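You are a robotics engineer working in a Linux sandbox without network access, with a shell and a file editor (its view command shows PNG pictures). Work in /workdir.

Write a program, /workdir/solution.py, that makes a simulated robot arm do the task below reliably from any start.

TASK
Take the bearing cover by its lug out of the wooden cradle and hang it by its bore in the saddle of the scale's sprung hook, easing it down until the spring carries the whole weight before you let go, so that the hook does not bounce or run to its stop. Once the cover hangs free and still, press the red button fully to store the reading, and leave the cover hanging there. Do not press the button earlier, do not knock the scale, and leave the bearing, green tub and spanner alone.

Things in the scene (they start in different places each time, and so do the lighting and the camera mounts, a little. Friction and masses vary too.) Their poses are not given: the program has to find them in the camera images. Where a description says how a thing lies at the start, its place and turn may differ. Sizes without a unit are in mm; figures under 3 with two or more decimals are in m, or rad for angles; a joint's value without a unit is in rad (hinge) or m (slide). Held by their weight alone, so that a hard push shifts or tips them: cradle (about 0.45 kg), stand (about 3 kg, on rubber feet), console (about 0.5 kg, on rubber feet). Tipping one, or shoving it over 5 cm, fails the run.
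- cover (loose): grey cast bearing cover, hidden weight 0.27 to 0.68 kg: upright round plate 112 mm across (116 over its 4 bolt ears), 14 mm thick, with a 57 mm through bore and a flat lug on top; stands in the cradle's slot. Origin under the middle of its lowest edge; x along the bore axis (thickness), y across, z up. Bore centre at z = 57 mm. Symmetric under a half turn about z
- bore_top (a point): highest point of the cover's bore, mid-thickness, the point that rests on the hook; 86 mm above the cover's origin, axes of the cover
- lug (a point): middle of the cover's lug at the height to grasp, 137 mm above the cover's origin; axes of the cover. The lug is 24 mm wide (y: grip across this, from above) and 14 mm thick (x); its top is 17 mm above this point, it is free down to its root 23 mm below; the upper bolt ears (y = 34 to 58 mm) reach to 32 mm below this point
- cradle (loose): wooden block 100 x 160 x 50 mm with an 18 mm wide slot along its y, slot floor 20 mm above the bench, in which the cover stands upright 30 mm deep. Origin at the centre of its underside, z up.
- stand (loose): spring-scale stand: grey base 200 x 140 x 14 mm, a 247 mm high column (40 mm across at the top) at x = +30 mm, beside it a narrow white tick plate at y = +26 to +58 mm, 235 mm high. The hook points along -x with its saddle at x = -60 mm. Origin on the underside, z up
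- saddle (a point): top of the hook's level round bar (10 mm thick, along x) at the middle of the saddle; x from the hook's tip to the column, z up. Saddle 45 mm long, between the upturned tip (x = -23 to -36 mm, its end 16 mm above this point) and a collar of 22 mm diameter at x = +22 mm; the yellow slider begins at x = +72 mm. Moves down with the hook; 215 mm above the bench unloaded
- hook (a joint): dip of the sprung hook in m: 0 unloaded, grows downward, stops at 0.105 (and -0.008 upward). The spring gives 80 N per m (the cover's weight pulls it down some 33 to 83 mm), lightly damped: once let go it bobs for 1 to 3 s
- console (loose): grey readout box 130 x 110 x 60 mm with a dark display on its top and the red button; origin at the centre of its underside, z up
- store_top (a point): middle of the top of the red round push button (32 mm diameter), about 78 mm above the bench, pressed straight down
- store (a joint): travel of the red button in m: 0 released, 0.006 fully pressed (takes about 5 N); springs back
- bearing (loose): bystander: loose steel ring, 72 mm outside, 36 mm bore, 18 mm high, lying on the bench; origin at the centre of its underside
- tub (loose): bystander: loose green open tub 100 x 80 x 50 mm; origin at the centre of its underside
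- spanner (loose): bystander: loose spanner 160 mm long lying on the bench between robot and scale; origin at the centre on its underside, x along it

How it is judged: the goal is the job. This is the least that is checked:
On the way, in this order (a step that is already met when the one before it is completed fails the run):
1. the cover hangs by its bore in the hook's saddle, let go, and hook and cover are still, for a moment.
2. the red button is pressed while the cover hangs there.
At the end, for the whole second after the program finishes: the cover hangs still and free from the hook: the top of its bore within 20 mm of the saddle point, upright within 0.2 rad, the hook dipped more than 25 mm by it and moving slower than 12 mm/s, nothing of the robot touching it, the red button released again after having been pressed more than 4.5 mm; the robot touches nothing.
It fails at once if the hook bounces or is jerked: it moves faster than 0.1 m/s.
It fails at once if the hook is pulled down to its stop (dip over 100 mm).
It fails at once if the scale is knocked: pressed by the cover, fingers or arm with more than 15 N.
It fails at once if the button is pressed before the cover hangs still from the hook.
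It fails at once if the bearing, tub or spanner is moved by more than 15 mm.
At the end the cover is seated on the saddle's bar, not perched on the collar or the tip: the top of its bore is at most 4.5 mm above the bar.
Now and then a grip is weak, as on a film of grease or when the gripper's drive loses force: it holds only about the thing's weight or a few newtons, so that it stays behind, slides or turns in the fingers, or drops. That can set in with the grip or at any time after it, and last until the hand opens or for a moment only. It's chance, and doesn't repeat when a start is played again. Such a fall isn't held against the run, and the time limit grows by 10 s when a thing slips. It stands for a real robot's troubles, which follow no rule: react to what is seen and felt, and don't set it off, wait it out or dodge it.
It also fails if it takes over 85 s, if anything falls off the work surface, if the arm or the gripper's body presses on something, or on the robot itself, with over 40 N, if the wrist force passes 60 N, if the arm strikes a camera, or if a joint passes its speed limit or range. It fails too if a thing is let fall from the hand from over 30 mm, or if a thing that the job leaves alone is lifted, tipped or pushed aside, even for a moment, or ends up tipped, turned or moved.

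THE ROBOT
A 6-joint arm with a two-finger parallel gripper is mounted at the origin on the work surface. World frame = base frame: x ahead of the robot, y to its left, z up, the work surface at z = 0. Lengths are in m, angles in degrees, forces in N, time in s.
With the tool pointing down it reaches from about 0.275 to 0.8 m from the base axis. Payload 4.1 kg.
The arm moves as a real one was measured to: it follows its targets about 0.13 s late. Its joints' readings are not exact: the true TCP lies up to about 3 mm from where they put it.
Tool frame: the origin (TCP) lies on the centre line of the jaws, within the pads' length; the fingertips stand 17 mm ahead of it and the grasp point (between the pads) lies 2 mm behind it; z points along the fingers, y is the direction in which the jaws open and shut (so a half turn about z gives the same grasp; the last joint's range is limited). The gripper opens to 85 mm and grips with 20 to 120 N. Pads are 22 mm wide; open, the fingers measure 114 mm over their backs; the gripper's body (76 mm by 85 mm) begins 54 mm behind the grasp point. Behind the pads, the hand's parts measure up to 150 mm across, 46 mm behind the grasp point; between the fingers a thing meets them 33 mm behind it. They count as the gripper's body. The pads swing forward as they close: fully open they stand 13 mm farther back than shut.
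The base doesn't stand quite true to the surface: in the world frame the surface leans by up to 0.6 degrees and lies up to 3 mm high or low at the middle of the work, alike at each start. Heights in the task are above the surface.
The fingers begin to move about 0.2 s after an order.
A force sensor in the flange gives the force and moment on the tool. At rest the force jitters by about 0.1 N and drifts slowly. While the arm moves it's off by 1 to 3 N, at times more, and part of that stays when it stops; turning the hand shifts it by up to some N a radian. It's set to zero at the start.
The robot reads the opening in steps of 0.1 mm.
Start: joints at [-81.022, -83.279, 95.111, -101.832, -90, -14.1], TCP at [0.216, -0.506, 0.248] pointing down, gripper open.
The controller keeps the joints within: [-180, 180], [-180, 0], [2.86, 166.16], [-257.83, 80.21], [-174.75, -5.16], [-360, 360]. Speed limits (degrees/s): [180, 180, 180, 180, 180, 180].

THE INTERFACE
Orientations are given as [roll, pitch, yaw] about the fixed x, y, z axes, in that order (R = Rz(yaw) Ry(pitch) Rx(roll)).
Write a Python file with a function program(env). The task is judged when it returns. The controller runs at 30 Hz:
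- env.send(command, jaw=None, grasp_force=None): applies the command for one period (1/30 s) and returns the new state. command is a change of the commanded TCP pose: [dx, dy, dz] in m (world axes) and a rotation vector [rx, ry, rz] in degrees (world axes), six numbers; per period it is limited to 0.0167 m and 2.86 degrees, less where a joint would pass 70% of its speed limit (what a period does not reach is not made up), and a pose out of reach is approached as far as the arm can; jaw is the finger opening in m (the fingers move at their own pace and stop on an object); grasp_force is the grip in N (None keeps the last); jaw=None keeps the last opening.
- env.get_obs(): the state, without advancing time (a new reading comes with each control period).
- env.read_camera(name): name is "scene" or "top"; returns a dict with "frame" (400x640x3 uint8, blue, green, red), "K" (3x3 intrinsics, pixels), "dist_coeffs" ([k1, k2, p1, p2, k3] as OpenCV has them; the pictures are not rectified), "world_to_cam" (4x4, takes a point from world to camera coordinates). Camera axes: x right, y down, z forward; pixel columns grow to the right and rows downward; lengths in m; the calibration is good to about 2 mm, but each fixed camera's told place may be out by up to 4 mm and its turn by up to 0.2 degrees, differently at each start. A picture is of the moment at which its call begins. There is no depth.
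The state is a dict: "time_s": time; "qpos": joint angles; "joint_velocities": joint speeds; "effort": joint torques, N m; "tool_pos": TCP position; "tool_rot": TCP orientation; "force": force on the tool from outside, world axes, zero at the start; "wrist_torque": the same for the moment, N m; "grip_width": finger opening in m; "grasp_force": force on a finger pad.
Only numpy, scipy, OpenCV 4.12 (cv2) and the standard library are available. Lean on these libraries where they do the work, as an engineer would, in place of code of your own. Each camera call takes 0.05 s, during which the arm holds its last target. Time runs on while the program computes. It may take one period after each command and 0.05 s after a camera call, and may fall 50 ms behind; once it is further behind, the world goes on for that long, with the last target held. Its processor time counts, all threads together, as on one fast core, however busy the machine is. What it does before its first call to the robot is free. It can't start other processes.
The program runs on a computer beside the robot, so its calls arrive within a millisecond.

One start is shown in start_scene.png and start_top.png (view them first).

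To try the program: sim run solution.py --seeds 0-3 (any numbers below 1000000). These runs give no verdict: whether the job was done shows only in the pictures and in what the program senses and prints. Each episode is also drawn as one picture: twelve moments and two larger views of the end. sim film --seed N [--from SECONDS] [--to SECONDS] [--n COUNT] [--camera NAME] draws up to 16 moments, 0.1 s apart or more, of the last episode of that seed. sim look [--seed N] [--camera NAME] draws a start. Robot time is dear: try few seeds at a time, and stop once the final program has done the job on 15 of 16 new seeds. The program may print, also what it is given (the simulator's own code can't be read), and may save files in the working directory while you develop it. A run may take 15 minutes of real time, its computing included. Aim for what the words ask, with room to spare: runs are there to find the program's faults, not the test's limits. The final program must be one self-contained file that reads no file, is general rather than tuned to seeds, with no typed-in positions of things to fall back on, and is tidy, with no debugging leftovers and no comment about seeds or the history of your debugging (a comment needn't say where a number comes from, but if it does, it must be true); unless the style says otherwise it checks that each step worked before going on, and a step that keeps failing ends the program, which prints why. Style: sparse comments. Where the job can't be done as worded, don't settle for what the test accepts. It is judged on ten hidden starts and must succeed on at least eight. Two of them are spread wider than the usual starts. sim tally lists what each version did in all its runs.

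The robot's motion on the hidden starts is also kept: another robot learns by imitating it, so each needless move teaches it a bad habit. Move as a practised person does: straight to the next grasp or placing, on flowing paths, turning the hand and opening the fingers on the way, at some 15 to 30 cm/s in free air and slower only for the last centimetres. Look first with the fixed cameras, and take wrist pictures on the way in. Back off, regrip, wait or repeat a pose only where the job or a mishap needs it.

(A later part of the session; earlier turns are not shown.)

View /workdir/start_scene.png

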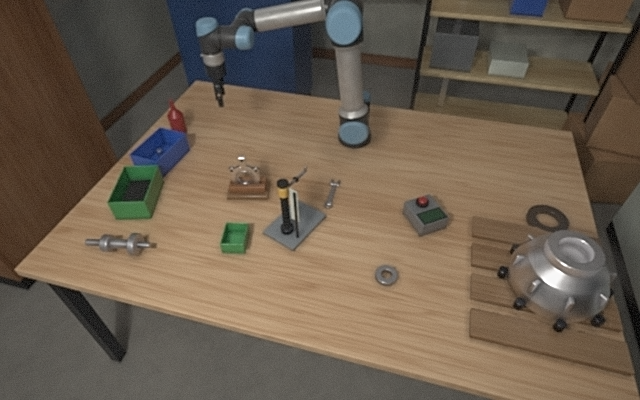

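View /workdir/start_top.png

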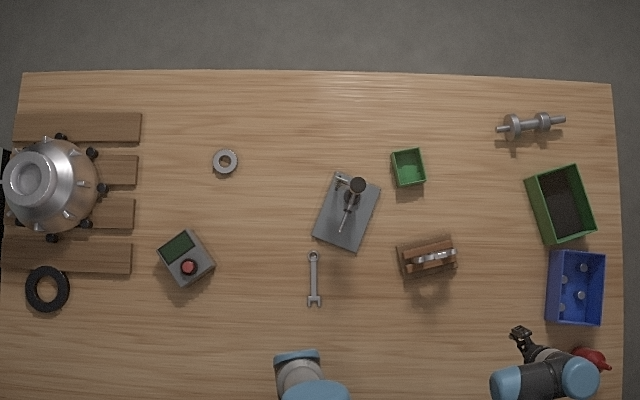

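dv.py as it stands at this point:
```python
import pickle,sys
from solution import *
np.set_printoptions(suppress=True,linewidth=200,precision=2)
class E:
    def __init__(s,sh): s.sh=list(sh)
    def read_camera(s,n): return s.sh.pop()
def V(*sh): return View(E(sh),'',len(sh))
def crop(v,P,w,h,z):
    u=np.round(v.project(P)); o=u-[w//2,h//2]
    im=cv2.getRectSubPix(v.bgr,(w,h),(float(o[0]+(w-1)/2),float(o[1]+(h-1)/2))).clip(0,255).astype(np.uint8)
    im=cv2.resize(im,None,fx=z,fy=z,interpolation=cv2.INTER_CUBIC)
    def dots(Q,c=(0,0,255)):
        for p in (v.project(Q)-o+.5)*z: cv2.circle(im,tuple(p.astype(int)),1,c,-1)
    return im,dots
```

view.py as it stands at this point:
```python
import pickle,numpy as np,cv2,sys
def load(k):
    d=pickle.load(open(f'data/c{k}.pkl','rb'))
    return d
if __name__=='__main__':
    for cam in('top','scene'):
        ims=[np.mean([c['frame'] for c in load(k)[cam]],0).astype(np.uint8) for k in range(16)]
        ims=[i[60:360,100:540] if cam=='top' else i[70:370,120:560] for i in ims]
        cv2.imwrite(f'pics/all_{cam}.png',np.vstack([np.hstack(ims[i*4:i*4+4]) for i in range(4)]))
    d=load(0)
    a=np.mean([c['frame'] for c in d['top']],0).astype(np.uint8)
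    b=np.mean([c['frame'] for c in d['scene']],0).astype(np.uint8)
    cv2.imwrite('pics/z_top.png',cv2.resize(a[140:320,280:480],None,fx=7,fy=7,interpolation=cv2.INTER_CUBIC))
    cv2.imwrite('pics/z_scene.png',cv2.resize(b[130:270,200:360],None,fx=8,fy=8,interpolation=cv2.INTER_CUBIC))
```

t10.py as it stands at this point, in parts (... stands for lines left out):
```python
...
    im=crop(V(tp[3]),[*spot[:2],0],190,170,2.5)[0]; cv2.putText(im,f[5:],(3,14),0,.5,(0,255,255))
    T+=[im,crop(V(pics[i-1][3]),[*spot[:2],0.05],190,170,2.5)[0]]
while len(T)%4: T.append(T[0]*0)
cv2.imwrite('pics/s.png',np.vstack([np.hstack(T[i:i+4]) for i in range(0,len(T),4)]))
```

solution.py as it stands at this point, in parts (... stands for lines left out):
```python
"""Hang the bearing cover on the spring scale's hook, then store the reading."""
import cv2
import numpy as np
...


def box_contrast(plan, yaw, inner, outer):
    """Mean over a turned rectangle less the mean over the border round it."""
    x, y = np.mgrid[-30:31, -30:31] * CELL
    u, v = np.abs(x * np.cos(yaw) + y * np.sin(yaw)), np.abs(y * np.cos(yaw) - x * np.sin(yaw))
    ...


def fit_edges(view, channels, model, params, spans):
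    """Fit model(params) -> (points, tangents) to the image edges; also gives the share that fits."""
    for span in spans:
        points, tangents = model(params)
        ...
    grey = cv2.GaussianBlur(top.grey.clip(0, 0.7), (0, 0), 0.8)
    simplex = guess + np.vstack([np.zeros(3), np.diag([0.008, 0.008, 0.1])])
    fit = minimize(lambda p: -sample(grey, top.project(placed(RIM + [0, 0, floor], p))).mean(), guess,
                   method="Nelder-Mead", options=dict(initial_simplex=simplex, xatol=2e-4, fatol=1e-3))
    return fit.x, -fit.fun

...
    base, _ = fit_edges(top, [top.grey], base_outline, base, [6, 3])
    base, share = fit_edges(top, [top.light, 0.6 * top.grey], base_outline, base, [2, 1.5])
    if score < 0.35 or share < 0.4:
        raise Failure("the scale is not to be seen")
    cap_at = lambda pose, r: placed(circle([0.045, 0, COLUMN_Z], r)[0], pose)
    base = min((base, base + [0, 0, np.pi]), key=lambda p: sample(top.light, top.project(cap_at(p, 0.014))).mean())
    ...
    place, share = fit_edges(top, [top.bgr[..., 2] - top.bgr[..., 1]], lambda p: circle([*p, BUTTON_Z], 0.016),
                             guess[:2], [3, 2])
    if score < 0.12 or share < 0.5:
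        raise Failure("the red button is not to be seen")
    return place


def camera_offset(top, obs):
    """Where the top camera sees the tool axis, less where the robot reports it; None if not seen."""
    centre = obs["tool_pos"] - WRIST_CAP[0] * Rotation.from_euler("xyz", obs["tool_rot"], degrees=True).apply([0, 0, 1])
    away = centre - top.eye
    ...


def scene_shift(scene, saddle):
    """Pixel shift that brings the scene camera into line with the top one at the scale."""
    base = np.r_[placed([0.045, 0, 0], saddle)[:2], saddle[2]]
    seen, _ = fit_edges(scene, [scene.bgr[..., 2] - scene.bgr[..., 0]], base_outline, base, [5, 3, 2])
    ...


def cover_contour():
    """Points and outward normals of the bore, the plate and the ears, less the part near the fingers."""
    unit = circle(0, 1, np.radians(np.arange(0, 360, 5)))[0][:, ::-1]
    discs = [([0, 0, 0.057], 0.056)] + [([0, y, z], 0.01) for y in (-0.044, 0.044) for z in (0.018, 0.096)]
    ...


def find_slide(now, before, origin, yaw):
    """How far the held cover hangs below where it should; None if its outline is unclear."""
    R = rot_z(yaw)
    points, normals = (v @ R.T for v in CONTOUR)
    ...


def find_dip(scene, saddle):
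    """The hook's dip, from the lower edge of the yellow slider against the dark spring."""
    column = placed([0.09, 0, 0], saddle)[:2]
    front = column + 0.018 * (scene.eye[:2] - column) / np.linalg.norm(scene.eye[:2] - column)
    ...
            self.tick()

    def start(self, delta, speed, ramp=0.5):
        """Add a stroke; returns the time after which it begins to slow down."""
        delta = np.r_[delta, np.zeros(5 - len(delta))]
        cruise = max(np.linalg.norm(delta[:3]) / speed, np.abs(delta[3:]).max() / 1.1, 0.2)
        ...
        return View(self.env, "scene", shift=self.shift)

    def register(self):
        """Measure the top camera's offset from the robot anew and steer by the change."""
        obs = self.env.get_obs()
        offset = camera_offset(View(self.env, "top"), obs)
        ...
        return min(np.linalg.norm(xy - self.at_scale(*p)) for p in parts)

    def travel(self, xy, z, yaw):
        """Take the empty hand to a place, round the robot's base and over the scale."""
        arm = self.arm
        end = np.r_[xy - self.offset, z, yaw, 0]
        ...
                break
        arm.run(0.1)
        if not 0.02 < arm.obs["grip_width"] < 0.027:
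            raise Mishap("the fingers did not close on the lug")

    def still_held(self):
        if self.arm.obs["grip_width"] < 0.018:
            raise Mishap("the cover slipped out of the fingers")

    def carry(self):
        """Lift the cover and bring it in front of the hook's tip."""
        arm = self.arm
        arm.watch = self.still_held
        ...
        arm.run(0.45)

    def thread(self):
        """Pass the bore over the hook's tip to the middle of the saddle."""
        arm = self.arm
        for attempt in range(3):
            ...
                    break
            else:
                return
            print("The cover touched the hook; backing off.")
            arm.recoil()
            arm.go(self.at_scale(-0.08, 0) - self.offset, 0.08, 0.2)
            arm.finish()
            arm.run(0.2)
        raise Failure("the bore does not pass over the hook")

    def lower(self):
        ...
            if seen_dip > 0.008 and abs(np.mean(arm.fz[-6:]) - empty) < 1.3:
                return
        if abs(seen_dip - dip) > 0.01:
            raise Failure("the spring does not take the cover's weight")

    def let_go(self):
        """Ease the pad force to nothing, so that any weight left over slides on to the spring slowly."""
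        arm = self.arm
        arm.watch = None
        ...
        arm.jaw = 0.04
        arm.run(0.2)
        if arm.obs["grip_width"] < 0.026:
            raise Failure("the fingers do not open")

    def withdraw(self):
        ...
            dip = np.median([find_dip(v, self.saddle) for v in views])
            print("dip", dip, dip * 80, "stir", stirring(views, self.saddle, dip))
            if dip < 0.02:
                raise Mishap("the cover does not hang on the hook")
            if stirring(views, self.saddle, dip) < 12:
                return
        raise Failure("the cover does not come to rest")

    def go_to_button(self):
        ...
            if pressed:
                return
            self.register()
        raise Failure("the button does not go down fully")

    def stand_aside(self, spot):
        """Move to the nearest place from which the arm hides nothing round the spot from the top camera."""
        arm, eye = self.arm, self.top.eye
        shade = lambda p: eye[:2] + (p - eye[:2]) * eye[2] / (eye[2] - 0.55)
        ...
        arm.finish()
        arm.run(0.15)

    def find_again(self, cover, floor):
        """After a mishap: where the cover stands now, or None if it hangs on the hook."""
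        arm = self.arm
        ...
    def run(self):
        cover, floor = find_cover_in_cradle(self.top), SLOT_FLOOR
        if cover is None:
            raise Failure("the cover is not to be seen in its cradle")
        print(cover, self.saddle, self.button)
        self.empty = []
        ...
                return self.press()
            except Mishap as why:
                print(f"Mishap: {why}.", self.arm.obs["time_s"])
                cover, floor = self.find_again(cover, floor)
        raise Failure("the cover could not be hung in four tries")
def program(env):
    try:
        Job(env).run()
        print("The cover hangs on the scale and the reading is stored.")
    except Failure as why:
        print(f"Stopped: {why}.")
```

```bash
cd /workdir; cat > solution.py <<'E'
"""Hang the bearing cover on the spring scale's hook, then store the reading."""
import cv2
import numpy as np
from scipy.ndimage import map_coordinates
from scipy.optimize import least_squares, minimize
from scipy.spatial.transform import Rotation

DT = 1 / 30
SPRING = 80.0
WEIGHTS = 2.65, 6.67
SADDLE_Z, COLUMN_Z, SLIDER_Z, BUTTON_Z = 0.215, 0.247, 0.199, 0.078
SLOT_FLOOR, BORE_TOP = 0.020, 0.086
GRIP_HEIGHT = 0.139        # TCP above the cover's origin
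HEADROOM = 0.036           # top of the bore above the saddle while it passes the tip
OVER_SCALE = 0.295         # TCP height at which the fingers clear the scale
FINGERTIP = 0.017
WRIST_CAP = 0.293, 0.0375  # blue cap on the tool axis: height above the TCP, radius
OPEN, GRIP_FORCE = 0.05, 60
JAW_STIFFNESS, JAW_LAG = 48e3, 6  # N of pad force per m of opening; periods


class Failure(Exception):
    """The job cannot go on."""


class Mishap(Exception):
    """The cover has to be taken again."""


def rot_z(a):
    return Rotation.from_euler("z", a).as_matrix()


def placed(points, pose):
    return np.asarray(points) @ rot_z(pose[2]).T + [pose[0], pose[1], 0]


def half_turn_near(yaw, near):
    return near + (yaw - near + np.pi / 2) % np.pi - np.pi / 2


def chain_distance(chain, point):
    a, d = chain[:-1], np.diff(chain, axis=0)
    s = (((point - a) * d).sum(1) / (d * d).sum(1)).clip(0, 1)
    return np.linalg.norm(a + s[:, None] * d - point, axis=1).min()


def arm_chain(xy):
    """The arm seen from above with the tool down: tool, the two wrist joints, shoulder."""
    out = xy / np.linalg.norm(xy)
    right = np.array([out[1], -out[0]])
    return np.array([xy, xy - 0.1 * out - 0.03 * right, xy - 0.13 * out + 0.13 * right, 0.03 * right])


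# ---------------------------------------------------------------- vision

def sample(image, px):
    return map_coordinates(image, [px[..., 1], px[..., 0]], order=1, mode="nearest")


class View:
    """A picture with its camera model. The grey and red maps are 0 on the bench's wood."""

    def __init__(self, env, name, frames=1, shift=(0, 0)):
        shots = [env.read_camera(name) for _ in range(frames)]
        self.K, self.dist = np.array(shots[0]["K"]), np.array(shots[0]["dist_coeffs"])
        self.K[:2, 2] += shift
        T = np.array(shots[0]["world_to_cam"])
        self.R, self.t = T[:3, :3], T[:3, 3]
        self.eye = -self.R.T @ self.t
        self.bgr = np.mean([s["frame"] for s in shots], axis=0, dtype=np.float32)
        b, g, r = cv2.split(cv2.log(self.bgr + 6))
        warm, red = r - b, r - g
        wood_warm, wood_red = (np.median(m[100:340:4, 160:480:4]) for m in (warm, red))
        self.grey = 1 - warm / wood_warm
        self.red = red - wood_red * warm / wood_warm
        self.light = (b + g + r) / 3

    def project(self, points):
        points = np.asarray(points, float)
        if points.size > 3000:  # OpenCV also works out the Jacobian, which is too slow for many points
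            p = points @ self.R.T + self.t
            n = p[..., :2] / p[..., 2:]
            r2 = (n ** 2).sum(-1, keepdims=True)
            return n * np.polyval(np.r_[self.dist[[4, 1, 0]], 1], r2) * np.diag(self.K)[:2] + self.K[:2, 2]
        px = cv2.projectPoints(points.reshape(-1, 3), cv2.Rodrigues(self.R)[0], self.t, self.K, self.dist)[0]
        return px.reshape(points.shape[:-1] + (2,))


CELL = 0.005
GRID = np.stack(np.meshgrid(np.arange(0.1, 0.95, CELL), np.arange(-0.7, 0.7, CELL), indexing="ij"), -1)
IN_REACH = np.abs(np.linalg.norm(GRID, axis=-1) - 0.55) < 0.3
KERNEL = np.mgrid[-30:31, -30:31] * CELL


def plan_view(view, image, z):
    px = view.project(np.dstack([GRID, np.full(GRID.shape[:2], z)]))
    return cv2.remap(image.astype(np.float32), px.astype(np.float32), None, cv2.INTER_LINEAR)


def box_contrast(plan, yaw, inner, outer):
    """Mean over a turned rectangle less the mean over the border round it."""
    u, v = np.abs(np.tensordot(rot_z(-yaw)[:2, :2], KERNEL, 1))
    core, whole = (np.clip(np.minimum(a / 2 - u, b / 2 - v) / CELL + 0.5, 0, 1) for a, b in (inner, outer))
    return cv2.filter2D(plan, -1, core / core.sum() - (whole - core) / (whole - core).sum()).clip(0)


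def best_match(score_at, yaws=np.radians(np.arange(-90, 90, 12)), region=IN_REACH):
    best = (-np.inf,)
    for yaw in yaws:
        score = score_at(yaw) * region
        i = np.unravel_index(score.argmax(), score.shape)
        best = max(best, (score[i], *GRID[i], yaw))
    return best[0], np.array(best[1:])


def circle(centre, radius, angles=np.linspace(0, 2 * np.pi, 32, endpoint=False)):
    c, s = np.cos(angles), np.sin(angles)
    return centre + radius * np.c_[c, s, 0 * c], np.c_[-s, c, 0 * c]


def polyline(corners, count):
    sides = np.diff(corners, axis=0)
    points = corners[:-1, None] + np.linspace(0.05, 0.95, count)[:, None] * sides[:, None]
    return points.reshape(-1, 3), np.repeat(sides, count, 0)


def image_normals(view, points, tangents):
    along = view.project(points + 1e-3 * tangents) - view.project(points)
    return along[:, ::-1] * [1, -1] / np.linalg.norm(along, axis=1, keepdims=True)


def fit_edges(view, channels, model, params, spans):
    """Fit model(params) -> (points, tangents) to the image edges; also gives the share that fits."""
    for span in spans:
        px, normal = view.project(model(params)[0]), image_normals(view, *model(params))
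        s = np.arange(-span - 0.5, span + 0.51, 0.25)
        beside = np.c_[-1:2] * (normal[:, ::-1] * [1, -1])[:, None, None]
        at = px[:, None, None] + s[:, None, None] * normal[:, None, None] + beside
        profile = np.array([sample(c, at).mean(-1) for c in channels])
        edge, s = ((profile[..., 4:] - profile[..., :-4]) ** 2).sum(0), s[2:-2]
        peak = (edge - edge.max(1, keepdims=True) / 2).clip(0) * (np.abs(s - s[edge.argmax(1), None]) <= 1)
        seen = px + normal * (peak @ s / (peak.sum(1) + 1e-12))[:, None]
        fit = least_squares(lambda p: ((view.project(model(p)[0]) - seen) * normal).sum(1), params,
                            loss="cauchy", f_scale=0.4, x_scale=0.002, max_nfev=8)
        params = fit.x
    return params, np.mean(np.abs(fit.fun) < 1)


def cover_rim():
    """Points on the faces of the upright cover that look upward."""
    y = np.linspace(-0.056, 0.056, 57)
    plate = 0.057 + np.sqrt((0.056 ** 2 - y ** 2).clip(0))
    ear = 0.093 + np.sqrt((0.012 ** 2 - (np.abs(y) - 0.046) ** 2).clip(0))
    z = np.select([np.abs(y) < 0.0121, np.abs(y) > 0.034], [0.154, ear], plate)
    return np.vstack([np.c_[np.full_like(y, x), y, z] for x in (-0.005, 0, 0.005)])


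def cover_contour():
    """Points and outward normals of the bore, the plate and the ears, less the part near the fingers."""
    unit = circle(0, 1, np.radians(np.arange(0, 360, 5)))[0][:, ::-1]
    discs = [([0, 0, 0.057], 0.056)] + [([0, y, z], 0.01) for y in (-0.044, 0.044) for z in (0.018, 0.096)]
    points, normals = [discs[0][0] + 0.0285 * unit], [-unit]
    for i, (centre, radius) in enumerate(discs):
        n = unit[::3 if i else 1]
        p = centre + radius * n
        free = np.all([np.linalg.norm(p - c, axis=1) > r - 1e-6 for c, r in discs], axis=0)
        free &= (p[:, 2] < 0.1) | (np.abs(p[:, 1]) > 0.024)
        points.append(p[free])
        normals.append(n[free])
    return np.vstack(points), np.vstack(normals)


RIM, CONTOUR = cover_rim(), cover_contour()


def find_cover_in_cradle(top, region=IN_REACH):
    wood = (top.grey < 0.35) & (top.red < 0.2) & (top.red > -0.05)
    bench = cv2.medianBlur((top.light * 40).astype(np.uint8), 101) / 40
    brown = plan_view(top, wood * ((top.red / 0.06).clip(0, 1) + ((bench - top.light) / 0.3).clip(0, 1)), 0.03)
    strip = plan_view(top, (top.grey / 0.6).clip(0, 1), 0.12)
    score, guess = best_match(lambda a: box_contrast(brown, a, (0.1, 0.16), (0.15, 0.21)) * cv2.dilate(
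        box_contrast(strip, a, (0.016, 0.11), (0.07, 0.15)), np.ones((7, 7))), region=region)
    grey = cv2.GaussianBlur(top.grey.clip(0, 0.7), (0, 0), 0.8)
    simplex = guess + np.vstack([np.zeros(3), np.diag([0.008, 0.008, 0.1])])
    fit = minimize(lambda p: -sample(grey, top.project(placed(RIM + [0, 0, SLOT_FLOOR], p))).mean(), guess,
                   method="Nelder-Mead", options=dict(initial_simplex=simplex, xatol=2e-4, fatol=1e-3))
    print("DBG cradle", round(score, 2), round(-fit.fun, 2), (fit.x - guess).round(3))
    return fit.x if score > 0.2 and -fit.fun > 0.4 and np.linalg.norm((fit.x - guess)[:2]) < 0.025 else None


def find_flat_cover(top, before):
    """Bore centre and direction of the lug of a cover that lies on the bench."""
    grey, old = ((v.grey / 0.6).clip(0, 1) for v in (top, before))
    radius = np.hypot(*KERNEL)
    ring, hole = (m / m.sum() for m in (np.abs(radius - 0.043) < 0.01, radius < 0.022))
    score = cv2.filter2D(plan_view(top, grey, 0.014), -1, ring - hole).clip(0)
    score *= cv2.filter2D(plan_view(top, grey - old, 0.014), -1, ring).clip(0)
    score, (x, y, _) = best_match(lambda _: score, [0])

    def greyness(pose, ys):
        return sample(grey, top.project(placed([[a, b, 0.014] for a in (0.07, 0.08, 0.09) for b in ys], pose))).mean()

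    def outline(pose):
        lug = placed([[0.06, 0.012, 0.014], [0.097, 0.012, 0.014], [0.097, -0.012, 0.014], [0.06, -0.012, 0.014]], pose)
        return [np.vstack(v) for v in zip(circle([*pose[:2], 0.014], 0.056), polyline(lug, 8))]

    guess = max(([x, y, a] for a in np.radians(np.arange(0, 360, 3))),
                key=lambda p: greyness(p, (-0.007, 0.007)) - greyness(p, (-0.02, 0.02)))
    pose, share = fit_edges(top, [top.light, 0.6 * top.grey], outline, np.array(guess), [3, 2])
    lug, beside = greyness(pose, (-0.007, 0.007)), greyness(pose, (-0.03, -0.022, 0.022, 0.03))
    print("DBG flat", round(score, 2), pose.round(3), round(share, 2), round(lug, 2), round(beside, 2))
    return pose if score > 0.35 and share > 0.6 and lug > 0.6 and beside < 0.3 else None


def base_outline(pose):
    return polyline(placed([[0.1 * x, 0.07 * y, 0.014] for x, y in ((1, 1), (-1, 1), (-1, -1), (1, -1), (1, 1))], pose), 24)


def refine_saddle(top, saddle):
    """Place the saddle by the column's cap, which is at nearly its height; also gives the cap's contrast."""
    light = cv2.GaussianBlur(top.light, (0, 0), 0.5)
    guess = placed([0.09, 0, 0], saddle)[:2]
    cap, share = fit_edges(top, [light, 0.6 * top.grey], lambda p: circle([*p, COLUMN_Z], 0.02), guess, [3, 2, 1.5])
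    if share < 0.6 or np.linalg.norm(cap - guess) > 0.006:
        cap = guess
    inside, outside = (sample(light, top.project(circle([*cap, COLUMN_Z], r)[0])) for r in (0.016, 0.024))
    return saddle + [*(cap - guess), 0], np.median(np.abs(outside - inside)) - inside.std()


def find_saddle(top):
    grey = plan_view(top, top.grey.clip(0, 0.8) * (np.abs(top.red) < 0.12), 0.014)
    score, base = best_match(lambda a: box_contrast(grey, a, (0.2, 0.14), (0.24, 0.18)))
    base, _ = fit_edges(top, [top.grey], base_outline, base, [6, 3])
    base, share = fit_edges(top, [top.light, 0.6 * top.grey], base_outline, base, [2, 1.5])
    if score < 0.3 or share < 0.4:
        raise Failure("the scale is not to be seen")
    ways = [refine_saddle(top, np.r_[placed([-0.045, 0, 0], p)[:2], p[2]]) for p in (base, base + [0, 0, np.pi])]
    print("DBG stand", round(score, 2), round(share, 2), [round(float(w[1]), 2) for w in ways])
    return max(ways, key=lambda way: way[1])[0]


def find_button(top):
    red = plan_view(top, (top.red / 0.4).clip(0, 1) * (top.grey < 0.5), BUTTON_Z)
    console = cv2.blur(plan_view(top, top.grey.clip(0, 1) * (top.grey < 1.5), BUTTON_Z), (15, 15))
    score, guess = best_match(lambda a: box_contrast(red, a, (0.03, 0.03), (0.07, 0.07)) * console, [0])
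    redness = top.bgr[..., 2] - top.bgr[..., 1]
    place, share = fit_edges(top, [redness], lambda p: circle([*p, BUTTON_Z], 0.016), guess[:2], [3, 2])
    print("DBG button", round(score, 2), round(share, 2))
    if score < 0.12 or share < 0.5:
        raise Failure("the red button is not to be seen")
    return place


def camera_offset(top, obs):
    """Where the top camera sees the tool axis, less where the robot reports it; None if not seen."""
    tool = Rotation.from_euler("xyz", obs["tool_rot"], degrees=True)
    centre = obs["tool_pos"] - tool.apply([0, 0, WRIST_CAP[0]])
    away = centre - top.eye
    far_side = np.arctan2(away[1], away[0]) + np.linspace(-2, 2, 36)
    blue = (top.bgr[..., 0] - top.bgr[..., 2]).clip(-15)
    offset, share = fit_edges(top, [blue], lambda p: circle(centre + [*p, 0], WRIST_CAP[1], far_side),
                              np.zeros(2), [8, 3, 2])
    print("DBG offset", (offset * 1e3).round(1), round(share, 2))
    return offset if share > 0.7 and np.linalg.norm(offset) < 0.016 else None


def scene_shift(scene, saddle):
    """Pixel shift that brings the scene camera into line with the top one at the scale."""
    base = np.r_[placed([0.045, 0, 0], saddle)[:2], saddle[2]]
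    seen, _ = fit_edges(scene, [scene.bgr[..., 2] - scene.bgr[..., 0]], base_outline, base, [5, 3, 2])
    return scene.project([*seen[:2], 0.014]) - scene.project([*base[:2], 0.014])


def find_slide(scene, before, origin, yaw):
    """How far the held cover hangs below where it should; None if its outline is unclear."""
    R = rot_z(yaw)
    points, normals = (v @ R.T for v in CONTOUR)
    to_eye = scene.eye - origin
    front = 0.007 * np.sign(to_eye @ R[:, 0]) * R[:, 0]
    points = origin + points - np.sign(normals @ to_eye)[:, None] * front
    across = image_normals(scene, points, np.cross(normals, R[:, 0]))
    slides = np.arange(-0.016, 0.036, 0.001)
    px = scene.project(points - slides[:, None, None] * [0, 0, 1]) + np.c_[-1.5:1.6:0.75][..., None, None] * [1, 0]

    def new_edge(now, old):
        return np.min([np.abs(sample(m, px + across) - sample(m, px - across)) for m in (now, now - old)], axis=0)

    edge = new_edge(scene.light, before.light) + 0.4 * new_edge(scene.grey, before.grey)
    score = edge.clip(0, 0.3).mean(-1).max(0)
    print("DBG slide", round(slides[score.argmax()] * 1e3) + 5, (score.max() / np.median(score)).round(2))
    reads_high = 0.005  # measured on covers that had not slid
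    return slides[score.argmax()] + reads_high if score.max() > 1.2 * np.median(score) else None


def find_dip(scene, saddle):
    """The hook's dip, from the lower edge of the yellow slider against the dark spring."""
    column = placed([0.09, 0, 0], saddle)[:2]
    front = column + 0.018 * (scene.eye[:2] - column) / np.linalg.norm(scene.eye[:2] - column)
    z = np.arange(0.04, 0.24, 0.001)
    px = scene.project(np.c_[np.tile(front, (len(z), 1)), z]) + np.c_[-2:3][..., None] * [1, 0]
    yellow = sample(scene.bgr[..., 1] - scene.bgr[..., 0], px).mean(0)
    rough = max(range(35, len(z) - 22),
                key=lambda k: yellow[k:k + 22].mean() - yellow[k - 35:k - 6].max() - yellow[k - 12:k].mean() / 2)
    step = (yellow[12:] - yellow[:-12])[rough - 16:rough + 5]
    peak = (step - 0.6 * step.max()).clip(1e-9)
    return SLIDER_Z - peak @ z[rough - 10:rough + 11] / peak.sum()


def stirring(views, saddle, dip):
    """Change in grey level between pictures, over the hanging cover and the slider."""
    cover = np.vstack([CONTOUR[0], RIM]) + [0, 0, SADDLE_Z - BORE_TOP]
    points = np.vstack([cover, circle([0.09, 0, SLIDER_Z], 0.018)[0]]) - [0, 0, dip]
    px = views[0].project(placed(points, saddle))
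    levels = np.array([sample(cv2.GaussianBlur(v.bgr.mean(2), (0, 0), 1), px) for v in views])
    levels *= levels.mean() / levels.mean(1, keepdims=True)
    return np.percentile(np.ptp(levels, axis=0), 97)


# ---------------------------------------------------------------- motion

class Arm:
    """Moves the pose [x, y, z, yaw] by smooth strokes, which blend where they overlap."""

    def __init__(self, env):
        self.env, self.obs = env, env.get_obs()
        self.pose = np.r_[self.obs["tool_pos"], np.radians(self.obs["tool_rot"][2])]
        self.goal, self.velocity = self.pose.copy(), np.zeros(4)
        self.strokes, self.clock = [], 0.0
        self.jaw, self.grip, self.watch = OPEN, GRIP_FORCE, None
        self.fz, self.z = [], []

    @staticmethod
    def progress(t, cruise, ramp):
        def integral(t):
            u = np.clip(t / ramp, 0, 1)
            return ramp * (u ** 3 - u ** 4 / 2) + max(t - ramp, 0)
        return (integral(t) - integral(t - cruise)) / cruise

    def tick(self):
        self.clock += DT
        self.strokes = [s for s in self.strokes if self.clock < sum(s[:3])]
        to_come = sum(d * (1 - self.progress(self.clock - t0, cruise, ramp)) for t0, cruise, ramp, d in self.strokes)
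        step = self.goal - to_come - self.pose
        step /= max(np.linalg.norm(step[:3]) / 0.013, abs(step[3]) / 0.048, 1)
        self.obs = self.env.send([*step[:3], 0, 0, np.degrees(step[3])], jaw=self.jaw, grasp_force=self.grip)
        self.velocity, self.pose = step / DT, self.pose + step
        self.fz.append(self.obs["force"][2])
        self.z.append(self.obs["tool_pos"][2])
        if self.watch:
            self.watch()

    def run(self, seconds):
        for _ in range(round(seconds / DT)):
            self.tick()

    def start(self, delta, speed, ramp=0.5):
        """Add a stroke; returns the time after which it begins to slow down."""
        delta = np.r_[delta, np.zeros(4 - len(delta))]
        cruise = np.ceil(max(np.linalg.norm(delta[:3]) / speed, abs(delta[3]) / 1.1, 0.2) / DT) * DT
        self.strokes.append((self.clock, cruise, ramp, delta))
        self.goal = self.goal + delta
        return cruise

    def start_z(self, z, speed, ramp=0.5):
        return self.start([0, 0, z - self.goal[2]], speed, ramp)

    def go(self, target, speed=0.28, ramp=0.5):
        self.run(self.start(target - self.goal[:len(target)], speed, ramp))

    def finish(self):
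        while self.strokes:
            self.tick()

    def brake(self, ramp=0.25):
        self.strokes = [(self.clock - ramp, ramp, ramp, self.velocity * ramp)]
        self.goal = self.pose + self.velocity * ramp / 2

    def recoil(self):
        """Stop at once, giving up the target's lead over the arm."""
        self.strokes, self.goal = [], np.r_[self.obs["tool_pos"], self.pose[3]]

    def feel_down(self, lowest, force):
        """Creep down until something pushes back; returns the height of that, or None."""
        rest = np.mean(self.fz[-5:])
        self.start_z(lowest, 0.012, 0.15)
        while self.strokes:
            self.tick()
            if self.fz[-1] - rest > force:
                self.recoil()
                return self.z[-1]
        return None


class Squeeze:
    """Steers the pad force through the jaw opening, allowing for the fingers' delay."""

    def __init__(self, arm):
        self.arm, self.orders = arm, [arm.obs["grip_width"] - 0.0004] * (JAW_LAG + 1)

    def toward(self, force, least_step=-1e-4):
        pending = self.orders[-1] - self.orders[-1 - JAW_LAG]
        give = (self.arm.obs["grasp_force"] - force) / JAW_STIFFNESS - pending
        self.arm.jaw = self.orders[-1] + max(0.25 * give, least_step)
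        self.orders.append(self.arm.jaw)


# ---------------------------------------------------------------- the job

class Job:
    def __init__(self, env):
        self.env, self.arm = env, Arm(env)
        self.top, self.scene = View(env, "top", 2), View(env, "scene", 2)
        self.saddle, self.button = find_saddle(self.top), find_button(self.top)
        self.cover = find_cover_in_cradle(self.top)
        if self.cover is None:
            raise Failure("the cover is not to be seen in its cradle")
        print("DBG", self.cover.round(3), self.saddle.round(3), self.button.round(3))
        self.shift = scene_shift(self.scene, self.saddle)
        self.offset = np.zeros(2)
        self.empty_fz = []
        self.touch_z = None

    def side_view(self):
        return View(self.env, "scene", shift=self.shift)

    def register(self):
        """Measure the top camera's offset from the robot anew and steer by the change."""
        obs = self.env.get_obs()
        offset = camera_offset(View(self.env, "top"), obs)
        if offset is not None:
            self.arm.start(self.offset - offset, 0.04, 0.3)
            self.offset = offset

    def at_scale(self, x, y):
        return placed([x, y, 0], self.saddle)[:2] - self.offset

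    def scale_parts(self):
        """Points along the hook, the column, the tick plate and the hanging cover."""
        parts = [[-0.035, 0, 0], [0.03, 0, 0], [0.09, 0, 0], [0.09, 0.05, 0], [0, 0.05, 0], [0, -0.05, 0]]
        return placed(parts, self.saddle)[:, :2]

    def scale_distance(self, xy):
        return np.linalg.norm(self.scale_parts() - xy, axis=1).min()

    def travel(self, xy, z, yaw):
        """Take the empty hand to a place, round the robot's base and over the scale."""
        arm = self.arm
        end = np.r_[xy - self.offset, z, yaw]
        line = np.linspace(arm.goal, end, 41)[1:-1]
        low = [i for i, p in enumerate(line) if p[2] < OVER_SCALE - 0.001 and self.scale_distance(p[:2]) < 0.11]
        vias = {i: np.r_[line[i, :2], OVER_SCALE, line[i, 3]] for i in low[:1] + low[-1:]}
        radius = np.linalg.norm(line[:, :2], axis=1)
        i = radius.argmin()
        if radius[i] < 0.3 and 0 < i < len(line) - 1:
            vias.setdefault(i, line[i])[:2] *= 0.32 / radius[i]
        for i in sorted(vias):
            arm.go(vias[i])
        arm.go(end)

    def close(self):
        arm = self.arm
        arm.jaw = 0
        arm.run(0.2)
        for _ in range(24):
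            arm.tick()
            if arm.obs["grasp_force"] > arm.grip / 2:
                break
        arm.run(0.1)
        if not 0.019 < arm.obs["grip_width"] < 0.027:
            raise Mishap("the fingers did not close on the lug")

    def pick(self):
        arm = self.arm
        arm.jaw, arm.fz = OPEN, []
        z = SLOT_FLOOR + GRIP_HEIGHT
        self.travel(self.cover[:2], z + 0.075, half_turn_near(self.cover[2], arm.goal[3]))
        arm.start_z(z, 0.11)
        arm.run(0.5)
        self.register()
        arm.finish()
        self.empty_fz += arm.fz
        self.close()

    def regrip(self):
        """Take the lug again while the cover is still in the slot."""
        arm = self.arm
        z = SLOT_FLOOR + GRIP_HEIGHT
        arm.recoil()
        if arm.obs["grip_width"] > 0.018 and arm.goal[2] > z + 0.015:
            arm.run(arm.start_z(z + 0.015, 0.1, 0.2))
        arm.jaw = OPEN
        arm.run(0.3)
        arm.go(np.r_[self.cover[:2] - self.offset, z, half_turn_near(self.cover[2], arm.goal[3])], 0.1, 0.3)
        arm.finish()
        self.close()

    def check_held(self):
        if self.arm.obs["grip_width"] < 0.018:
            raise Mishap("the cover slipped out of the fingers")

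    def check_firm(self):
        if self.arm.obs["grasp_force"] < 0.7 * GRIP_FORCE:
            raise Mishap("the grip is weak")

    def in_slot(self):
        away = self.arm.obs["tool_pos"] - [*(self.cover[:2] - self.offset), SLOT_FLOOR + GRIP_HEIGHT]
        return np.linalg.norm(away[:2]) < 0.015 and away[2] < 0.065

    def carry(self):
        """Lift the cover and bring it in front of the hook's tip."""
        arm = self.arm
        arm.watch = self.check_firm if self.in_slot() else self.check_held
        height = SADDLE_Z + GRIP_HEIGHT - BORE_TOP + HEADROOM
        arm.start_z(height, 0.18)
        arm.run(0.55)
        arm.watch, arm.fz = self.check_held, []
        yaw = half_turn_near(self.saddle[2], arm.goal[3])
        x, y = rot_z(-self.saddle[2])[:2, :2] @ (arm.goal[:2] - self.at_scale(0, 0))
        if x > -0.09 and abs(y) > 0.08:
            arm.go(np.r_[self.at_scale(-0.09, np.sign(y) * 0.08), height, yaw], 0.22)
        arm.go(np.r_[self.at_scale(-0.08, 0), height, yaw], 0.2)
        arm.run(0.37)

    def thread(self):
        """Pass the bore over the hook's tip to the middle of the saddle."""
        arm = self.arm
        for attempt in range(3):
            obs = self.env.get_obs()
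            origin = obs["tool_pos"] + [*self.offset, -GRIP_HEIGHT]
            slide = find_slide(self.side_view(), self.scene, origin, np.radians(obs["tool_rot"][2]))
            speed = 0.03 if attempt or slide is None else 0.09
            slide = max(slide or 0, 0) + 0.008 * attempt
            self.touch_z = SADDLE_Z + GRIP_HEIGHT - BORE_TOP + (slide if slide > 0.005 else 0)
            if abs(self.touch_z + HEADROOM - arm.goal[2]) > 0.001:
                arm.run(arm.start_z(self.touch_z + HEADROOM, 0.1, 0.3))
            cruise = arm.start(self.at_scale(0, 0) - arm.goal[:2], speed, 0.4)
            for _ in range(round((cruise + 0.3) / DT)):
                arm.tick()
                if np.linalg.norm(arm.obs["wrist_torque"] - obs["wrist_torque"]) > 0.7:
                    break
            else:
                return
            print("The cover touched the hook; backing off.")
            arm.recoil()
            arm.go(self.at_scale(-0.08, 0), 0.08, 0.2)
            arm.finish()
            arm.run(0.2)
        raise Failure("the bore does not pass over the hook")

    def lower(self):
        """Ease the cover down to where the spring carries it, going by geometry, sight and feel."""
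        arm = self.arm
        empty = np.mean(self.empty_fz)
        dip = np.clip(empty - np.mean(arm.fz), *WEIGHTS) / SPRING
        self.register()
        balance, speed = self.touch_z - dip, 0.045
        cruise = arm.start_z(balance + 0.001, speed, 0.4)
        arm.run(max(cruise - 0.3, (HEADROOM + 0.03) / speed))
        for _ in range(4):
            seen = find_dip(self.side_view(), self.saddle)
            by_sight = arm.z[-1] + seen - dip
            by_feel = np.mean(arm.z[-10:]) + (np.mean(arm.fz[-10:]) - empty) / SPRING
            print("DBG W", (dip * 80).round(2), "balance", np.round([balance, by_sight, by_feel], 4), "dip", seen.round(4))
            balance = np.median([balance, by_sight, by_feel])
            if abs(balance - arm.goal[2]) > 0.004:
                arm.start_z(balance, 0.025, 0.3)
            arm.finish()
            arm.run(0.17)
            if (seen > 0.008 and abs(np.mean(arm.fz[-5:]) - empty) < 1.4) or abs(seen - dip) < 0.005:
                return
        raise Failure("the spring does not take the cover's weight")

    def let_go(self):
        """Ease the pad force to nothing, so that any weight left over slides on to the spring slowly."""
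        arm = self.arm
        arm.watch, squeeze = None, Squeeze(arm)
        while arm.obs["grasp_force"] > 0.15 and arm.jaw < 0.0246:
            squeeze.toward(0, least_step=5e-6)
            arm.tick()
        for gap in np.r_[np.geomspace(1e-5, 0.002, 10), np.linspace(0.003, 0.008, 6)]:
            arm.jaw = squeeze.orders[-1] + gap
            arm.tick()
        arm.jaw = 0.04
        arm.run(0.2)
        if arm.obs["grip_width"] < 0.026:
            raise Failure("the fingers do not open")

    def withdraw(self):
        self.arm.start_z(max(OVER_SCALE, self.arm.z[-1] + 0.05), 0.16)
        self.arm.run(0.5)

    def go_to_button(self):
        arm = self.arm
        arm.jaw = 0
        if self.scale_distance(self.button) < 0.13:  # the hand's narrow side toward the scale
            self.travel(self.button, OVER_SCALE, half_turn_near(self.saddle[2] + np.pi / 2, arm.goal[3]))
        else:
            self.travel(self.button, 0.19, arm.goal[3])
        arm.run(arm.start_z(BUTTON_Z + FINGERTIP + 0.009, 0.16) + 0.15)
        self.register()
        arm.finish()

    def await_stillness(self):
        for _ in range(30):
            views = [self.side_view()]
            for _ in range(2):
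                self.arm.run(0.07)
                views.append(self.side_view())
            dip = np.median([find_dip(v, self.saddle) for v in views])
            print("DBG dip", dip.round(4), (dip * 80).round(2), "stir", stirring(views, self.saddle, dip).round(1))
            if dip < 0.024:
                raise Mishap("the cover does not hang on the hook")
            if stirring(views, self.saddle, dip) < 6:
                return
        raise Failure("the cover does not come to rest")

    def press(self):
        arm = self.arm
        bottom = BUTTON_Z + FINGERTIP - 0.006
        for _ in range(2):
            stop = arm.feel_down(bottom - 0.009, 8)
            print("DBG bottom", stop)
            arm.run(0.1)
            arm.start_z(bottom + 0.035, 0.12, 0.3)
            arm.finish()
            arm.run(0.15)
            if stop is not None and abs(stop - bottom) < 0.007:
                return
            self.register()
            arm.start_z(bottom + 0.015, 0.08, 0.3)
            arm.finish()
        raise Failure("the button does not go down fully")

    def stand_aside(self, spot):
        """Move to the nearest place from which the arm hides nothing round the spot from the top camera."""
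        arm = self.arm
        places = [circle(0, r, np.arange(-1.2, 1.21, 0.15))[0][:, :2] for r in (0.33, 0.42, 0.51)]
        places = sorted(np.vstack(places), key=lambda p: np.linalg.norm(p - arm.goal[:2]))
        clear = (p for p in places if chain_distance(self.hidden_by_arm(p), spot) > 0.3)
        self.travel(next(clear, places[-1]), max(OVER_SCALE, arm.goal[2]), arm.goal[3])
        arm.finish()
        arm.run(0.15)

    def hidden_by_arm(self, xy):
        eye = self.top.eye
        return eye[:2] + (arm_chain(xy) - eye[:2]) * eye[2] / (eye[2] - 0.55)

    def stand_up(self, flat):
        """Raise a cover that lies flat: it hinges on its lower edge, its lug turning in a light grip."""
        arm = self.arm
        along, reach = rot_z(flat[2])[:2, 0], 0.135
        hinge = flat[:2] - 0.057 * along
        lug = hinge + reach * along
        for xy in (lug, hinge):
            cramped = min(chain_distance(arm_chain(xy)[:3], p) for p in self.scale_parts()[:4]) < 0.075
            if cramped or np.linalg.norm(xy - self.button) < 0.11 or not 0.27 < np.linalg.norm(xy) < 0.8:
                raise Failure("the cover has fallen where the hand cannot get at its lug")
        arm.jaw, arm.grip = 0.038, 20
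        self.travel(lug, OVER_SCALE if self.scale_distance(lug) < 0.2 else 0.17, half_turn_near(flat[2], arm.goal[3]))
        arm.run(arm.start_z(FINGERTIP + 0.018, 0.16) + 0.15)
        self.register()
        arm.finish()
        arm.run(0.2)
        bench = arm.feel_down(FINGERTIP - 0.012, 4)
        print("DBG bench", bench)
        if bench is None or bench > FINGERTIP + 0.008:
            raise Mishap("the fingers did not reach the bench beside the lug")
        arm.start_z(bench + 0.002, 0.02, 0.1)
        self.close()
        squeeze = Squeeze(arm)
        arm.watch = lambda: squeeze.toward(8)
        arm.run(0.5)
        low = arm.goal[2]
        for a in np.linspace(0, np.pi / 2, 9)[1:]:
            xy = hinge + (reach * np.cos(a) - 0.007 * np.sin(a)) * along - self.offset
            arm.go(np.r_[xy, low + (GRIP_HEIGHT - low) * np.sin(a)], 0.09, 0.3)
        arm.finish()
        arm.watch, arm.grip = None, GRIP_FORCE
        self.close()

    def recover(self):
        """Get hold of the cover again after a mishap; False if it has landed on the hook."""
        arm = self.arm
        arm.watch, arm.grip = None, GRIP_FORCE
        if self.in_slot() and arm.obs["grip_width"] < 0.027 and arm.z[-1] > arm.z[-2] + 1e-5:
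            self.regrip()
            return True
        spot, arm.jaw = arm.obs["tool_pos"][:2], OPEN
        arm.brake()
        arm.run(0.25)
        if arm.goal[2] < OVER_SCALE:
            self.withdraw()
        for _ in range(2):
            self.stand_aside(spot)
            top = View(self.env, "top", 2)
            self.saddle, _ = refine_saddle(top, self.saddle)
            if np.median([find_dip(self.side_view(), self.saddle) for _ in range(3)]) > 0.028:
                return False
            flat = find_flat_cover(top, self.top)
            if flat is not None:
                self.stand_up(flat)
                return True
            cover = find_cover_in_cradle(top, np.linalg.norm(GRID - self.cover[:2], axis=-1) < 0.04)
            if cover is not None:
                self.cover = cover
                self.pick()
                return True
            spot = self.hidden_by_arm(arm.goal[:2])[1]
        raise Failure("the cover has fallen and lies in no way that it can be taken by its lug")

    def run(self):
        for attempt in range(5):
            try:
                if not attempt:
                    self.pick()
                if not attempt or self.recover():
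                    self.carry()
                    self.thread()
                    self.lower()
                    self.let_go()
                    self.withdraw()
                self.go_to_button()
                self.await_stillness()
                return self.press()
            except Mishap as why:
                print(f"Mishap at {self.arm.obs['time_s']:.1f} s: {why}.")
        raise Failure("the cover could not be hung in five tries")


def program(env):
    try:
        Job(env).run()
        print("The cover hangs on the scale and the reading is stored.")
    except Failure as why:
        print(f"Stopped: {why}.")
E
cat > t11.py <<'E'
from dv import *
import glob,time,io,contextlib
T=[]
for f in ['logs/r%d.pkl'%k for k in (15191,11805,13105,12763,14203,16265,17498)]:
    log,pics=pickle.load(open(f,'rb'))
    tp=[p for p in pics if p[0]=='find_again' and p[1]=='top'][:2]
    top0=V(pics[0][3],pics[1][3]); top=V(tp[0][3],tp[1][3])
    c=find_cover_in_cradle(top0); fl=find_flat_cover(top,top0); print(f,fl,find_cover_in_cradle(top,np.linalg.norm(GRID - c[:2], axis=-1) < 0.04))
    if fl is not None:
        im,d=crop(top,[*fl[:2],0],76,76,6); d(circle([*fl[:2],.014],.056)[0]); d(placed([[x,y,.014] for x in(.06,.07,.08,.09,.097) for y in(-.012,.012)],fl)); T.append(im)
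cv2.imwrite('pics/s.png',np.hstack(T))
from view import load
S=[load(k)['top'][:2] for k in range(16)]+[[p[3] for p in pickle.load(open(f,'rb'))[1][:2]] for f in ['logs/r%d.pkl'%k for k in (18664,14203,16265,17498)]]
for sh in S:
    b=io.StringIO(); t=time.process_time()
    with contextlib.redirect_stdout(b):
        top=V(*sh); find_saddle(top); find_button(top); find_cover_in_cradle(top)
    print(b.getvalue().replace('\n',' ').replace('DBG',''),round(time.process_time()-t,2))
E
python3 t11.py
```

View /workdir/pics/s.png

```text
DBG cradle 0.62 0.63 [ 0.01 -0.01  0.02]
DBG flat 0.94 [0.59 0.15 5.37] 0.86 1.0 0.05
DBG cradle 0.02 0.68 [ 0.05 -0.1  -0.25]
logs/r15191.pkl [0.59 0.15 5.37] None
DBG cradle 0.43 0.65 [-0.    0.01  0.09]
DBG flat 0.8 [0.34 0.2  3.53] 0.96 1.0 0.13
DBG cradle 0.26 0.25 [0.01 0.   0.09]
logs/r11805.pkl [0.34 0.2  3.53] None
DBG cradle 0.96 0.62 [ 0.    0.01 -0.01]
DBG flat 0.6 [ 0.1  -0.43  5.46] 0.54 0.75 0.5
DBG cradle 0.27 0.7 [-0.   -0.12 -0.13]
logs/r13105.pkl None None
DBG cradle 0.54 0.58 [ 0.01 -0.   -0.08]
DBG flat 0.39 [ 0.31 -0.17  2.43] 0.71 1.0 0.52
DBG cradle 0.0 0.03 [ 0.06 -0.08 -1.1 ]
logs/r12763.pkl None None
DBG cradle 0.69 0.66 [-0.    0.01  0.03]
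DBG flat 0.71 [0.4  0.17 3.02] 0.91 1.0 0.26
DBG cradle 0.03 0.03 [0.   0.01 0.12]
logs/r14203.pkl [0.4  0.17 3.02] None
DBG cradle 0.46 0.61 [-0.01  0.   -0.11]
DBG flat 0.98 [ 0.51 -0.14  2.8 ] 0.98 1.0 0.03
DBG cradle 0.02 0.04 [ 0.   -0.02  0.19]
logs/r16265.pkl [ 0.51 -0.14  2.8 ] None
DBG cradle 0.61 0.63 [ 0.    0.   -0.01]
DBG flat 0.15 [ 0.33 -0.01 -0.1 ] 0.45 0.89 0.1
DBG cradle 0.03 0.12 [ 0.01 -0.04 -0.08]
logs/r17498.pkl None None
 stand 0.6 0.88 [0.68, -0.09]  button 0.47 1.0  cradle 0.61 0.6 [-0.    0.01  0.  ]  0.2
 stand 0.64 0.85 [0.26, -0.07]  button 0.52 1.0  cradle 0.94 0.6 [-0.01  0.01  0.05]  0.2
 stand 0.59 0.91 [0.8, -0.28]  button 0.52 1.0  cradle 0.75 0.61 [ 0.    0.01 -0.1 ]  0.2
 stand 0.63 0.85 [0.56, -0.33]  button 0.5 1.0  cradle 0.92 0.62 [0.   0.01 0.03]  0.2
 stand 0.62 0.72 [0.58, -0.3]  button 0.48 1.0  cradle 0.72 0.63 [-0.    0.01  0.02]  0.19
 stand 0.6 0.86 [0.65, -0.19]  button 0.47 1.0  cradle 0.88 0.62 [-0.   -0.   -0.01]  0.2
 stand 0.6 0.83 [0.38, -0.04]  button 0.32 1.0  cradle 0.69 0.59 [-0.   -0.   -0.03]  0.19
 stand 0.61 0.84 [0.67, -0.09]  button 0.51 1.0  cradle 0.7 0.66 [ 0.   -0.   -0.07]  0.19
 stand 0.62 0.94 [0.5, -0.08]  button 0.38 1.0  cradle 0.42 0.58 [ 0.   -0.   -0.07]  0.19
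 stand 0.65 0.89 [0.54, -0.1]  button 0.49 1.0  cradle 0.52 0.65 [ 0.   -0.    0.06]  0.18
 stand 0.6 0.95 [0.66, -0.08]  button 0.32 1.0  cradle 0.77 0.61 [0.   0.01 0.06]  0.18
 stand 0.64 0.85 [0.73, -0.23]  button 0.48 1.0  cradle 0.61 0.63 [ 0.01 -0.01  0.02]  0.18
 stand 0.58 0.85 [0.67, -0.08]  button 0.48 1.0  cradle 0.61 0.61 [-0.   -0.01  0.03]  0.19
 stand 0.63 0.92 [0.49, -0.12]  button 0.42 1.0  cradle 0.43 0.65 [-0.    0.01  0.1 ]  0.19
 stand 0.63 0.79 [0.54, -0.11]  button 0.51 1.0  cradle 0.96 0.62 [ 0.    0.01 -0.01]  0.18
 stand 0.61 0.68 [0.31, -0.16]  button 0.34 1.0  cradle 0.54 0.58 [ 0.01 -0.   -0.08]  0.18
 stand 0.63 0.79 [0.68, -0.21]  button 0.54 1.0  cradle 1.02 0.6 [ 0.   -0.01 -0.04]  0.19
 stand 0.67 0.92 [0.43, -0.11]  button 0.4 1.0  cradle 0.69 0.66 [-0.    0.01  0.03]  0.19
 stand 0.61 0.81 [0.48, -0.08]  button 0.54 1.0  cradle 0.46 0.61 [-0.01  0.   -0.11]  0.2
 stand 0.59 0.78 [0.51, -0.2]  button 0.34 1.0  cradle 0.61 0.63 [ 0.    0.   -0.01]  0.2
```

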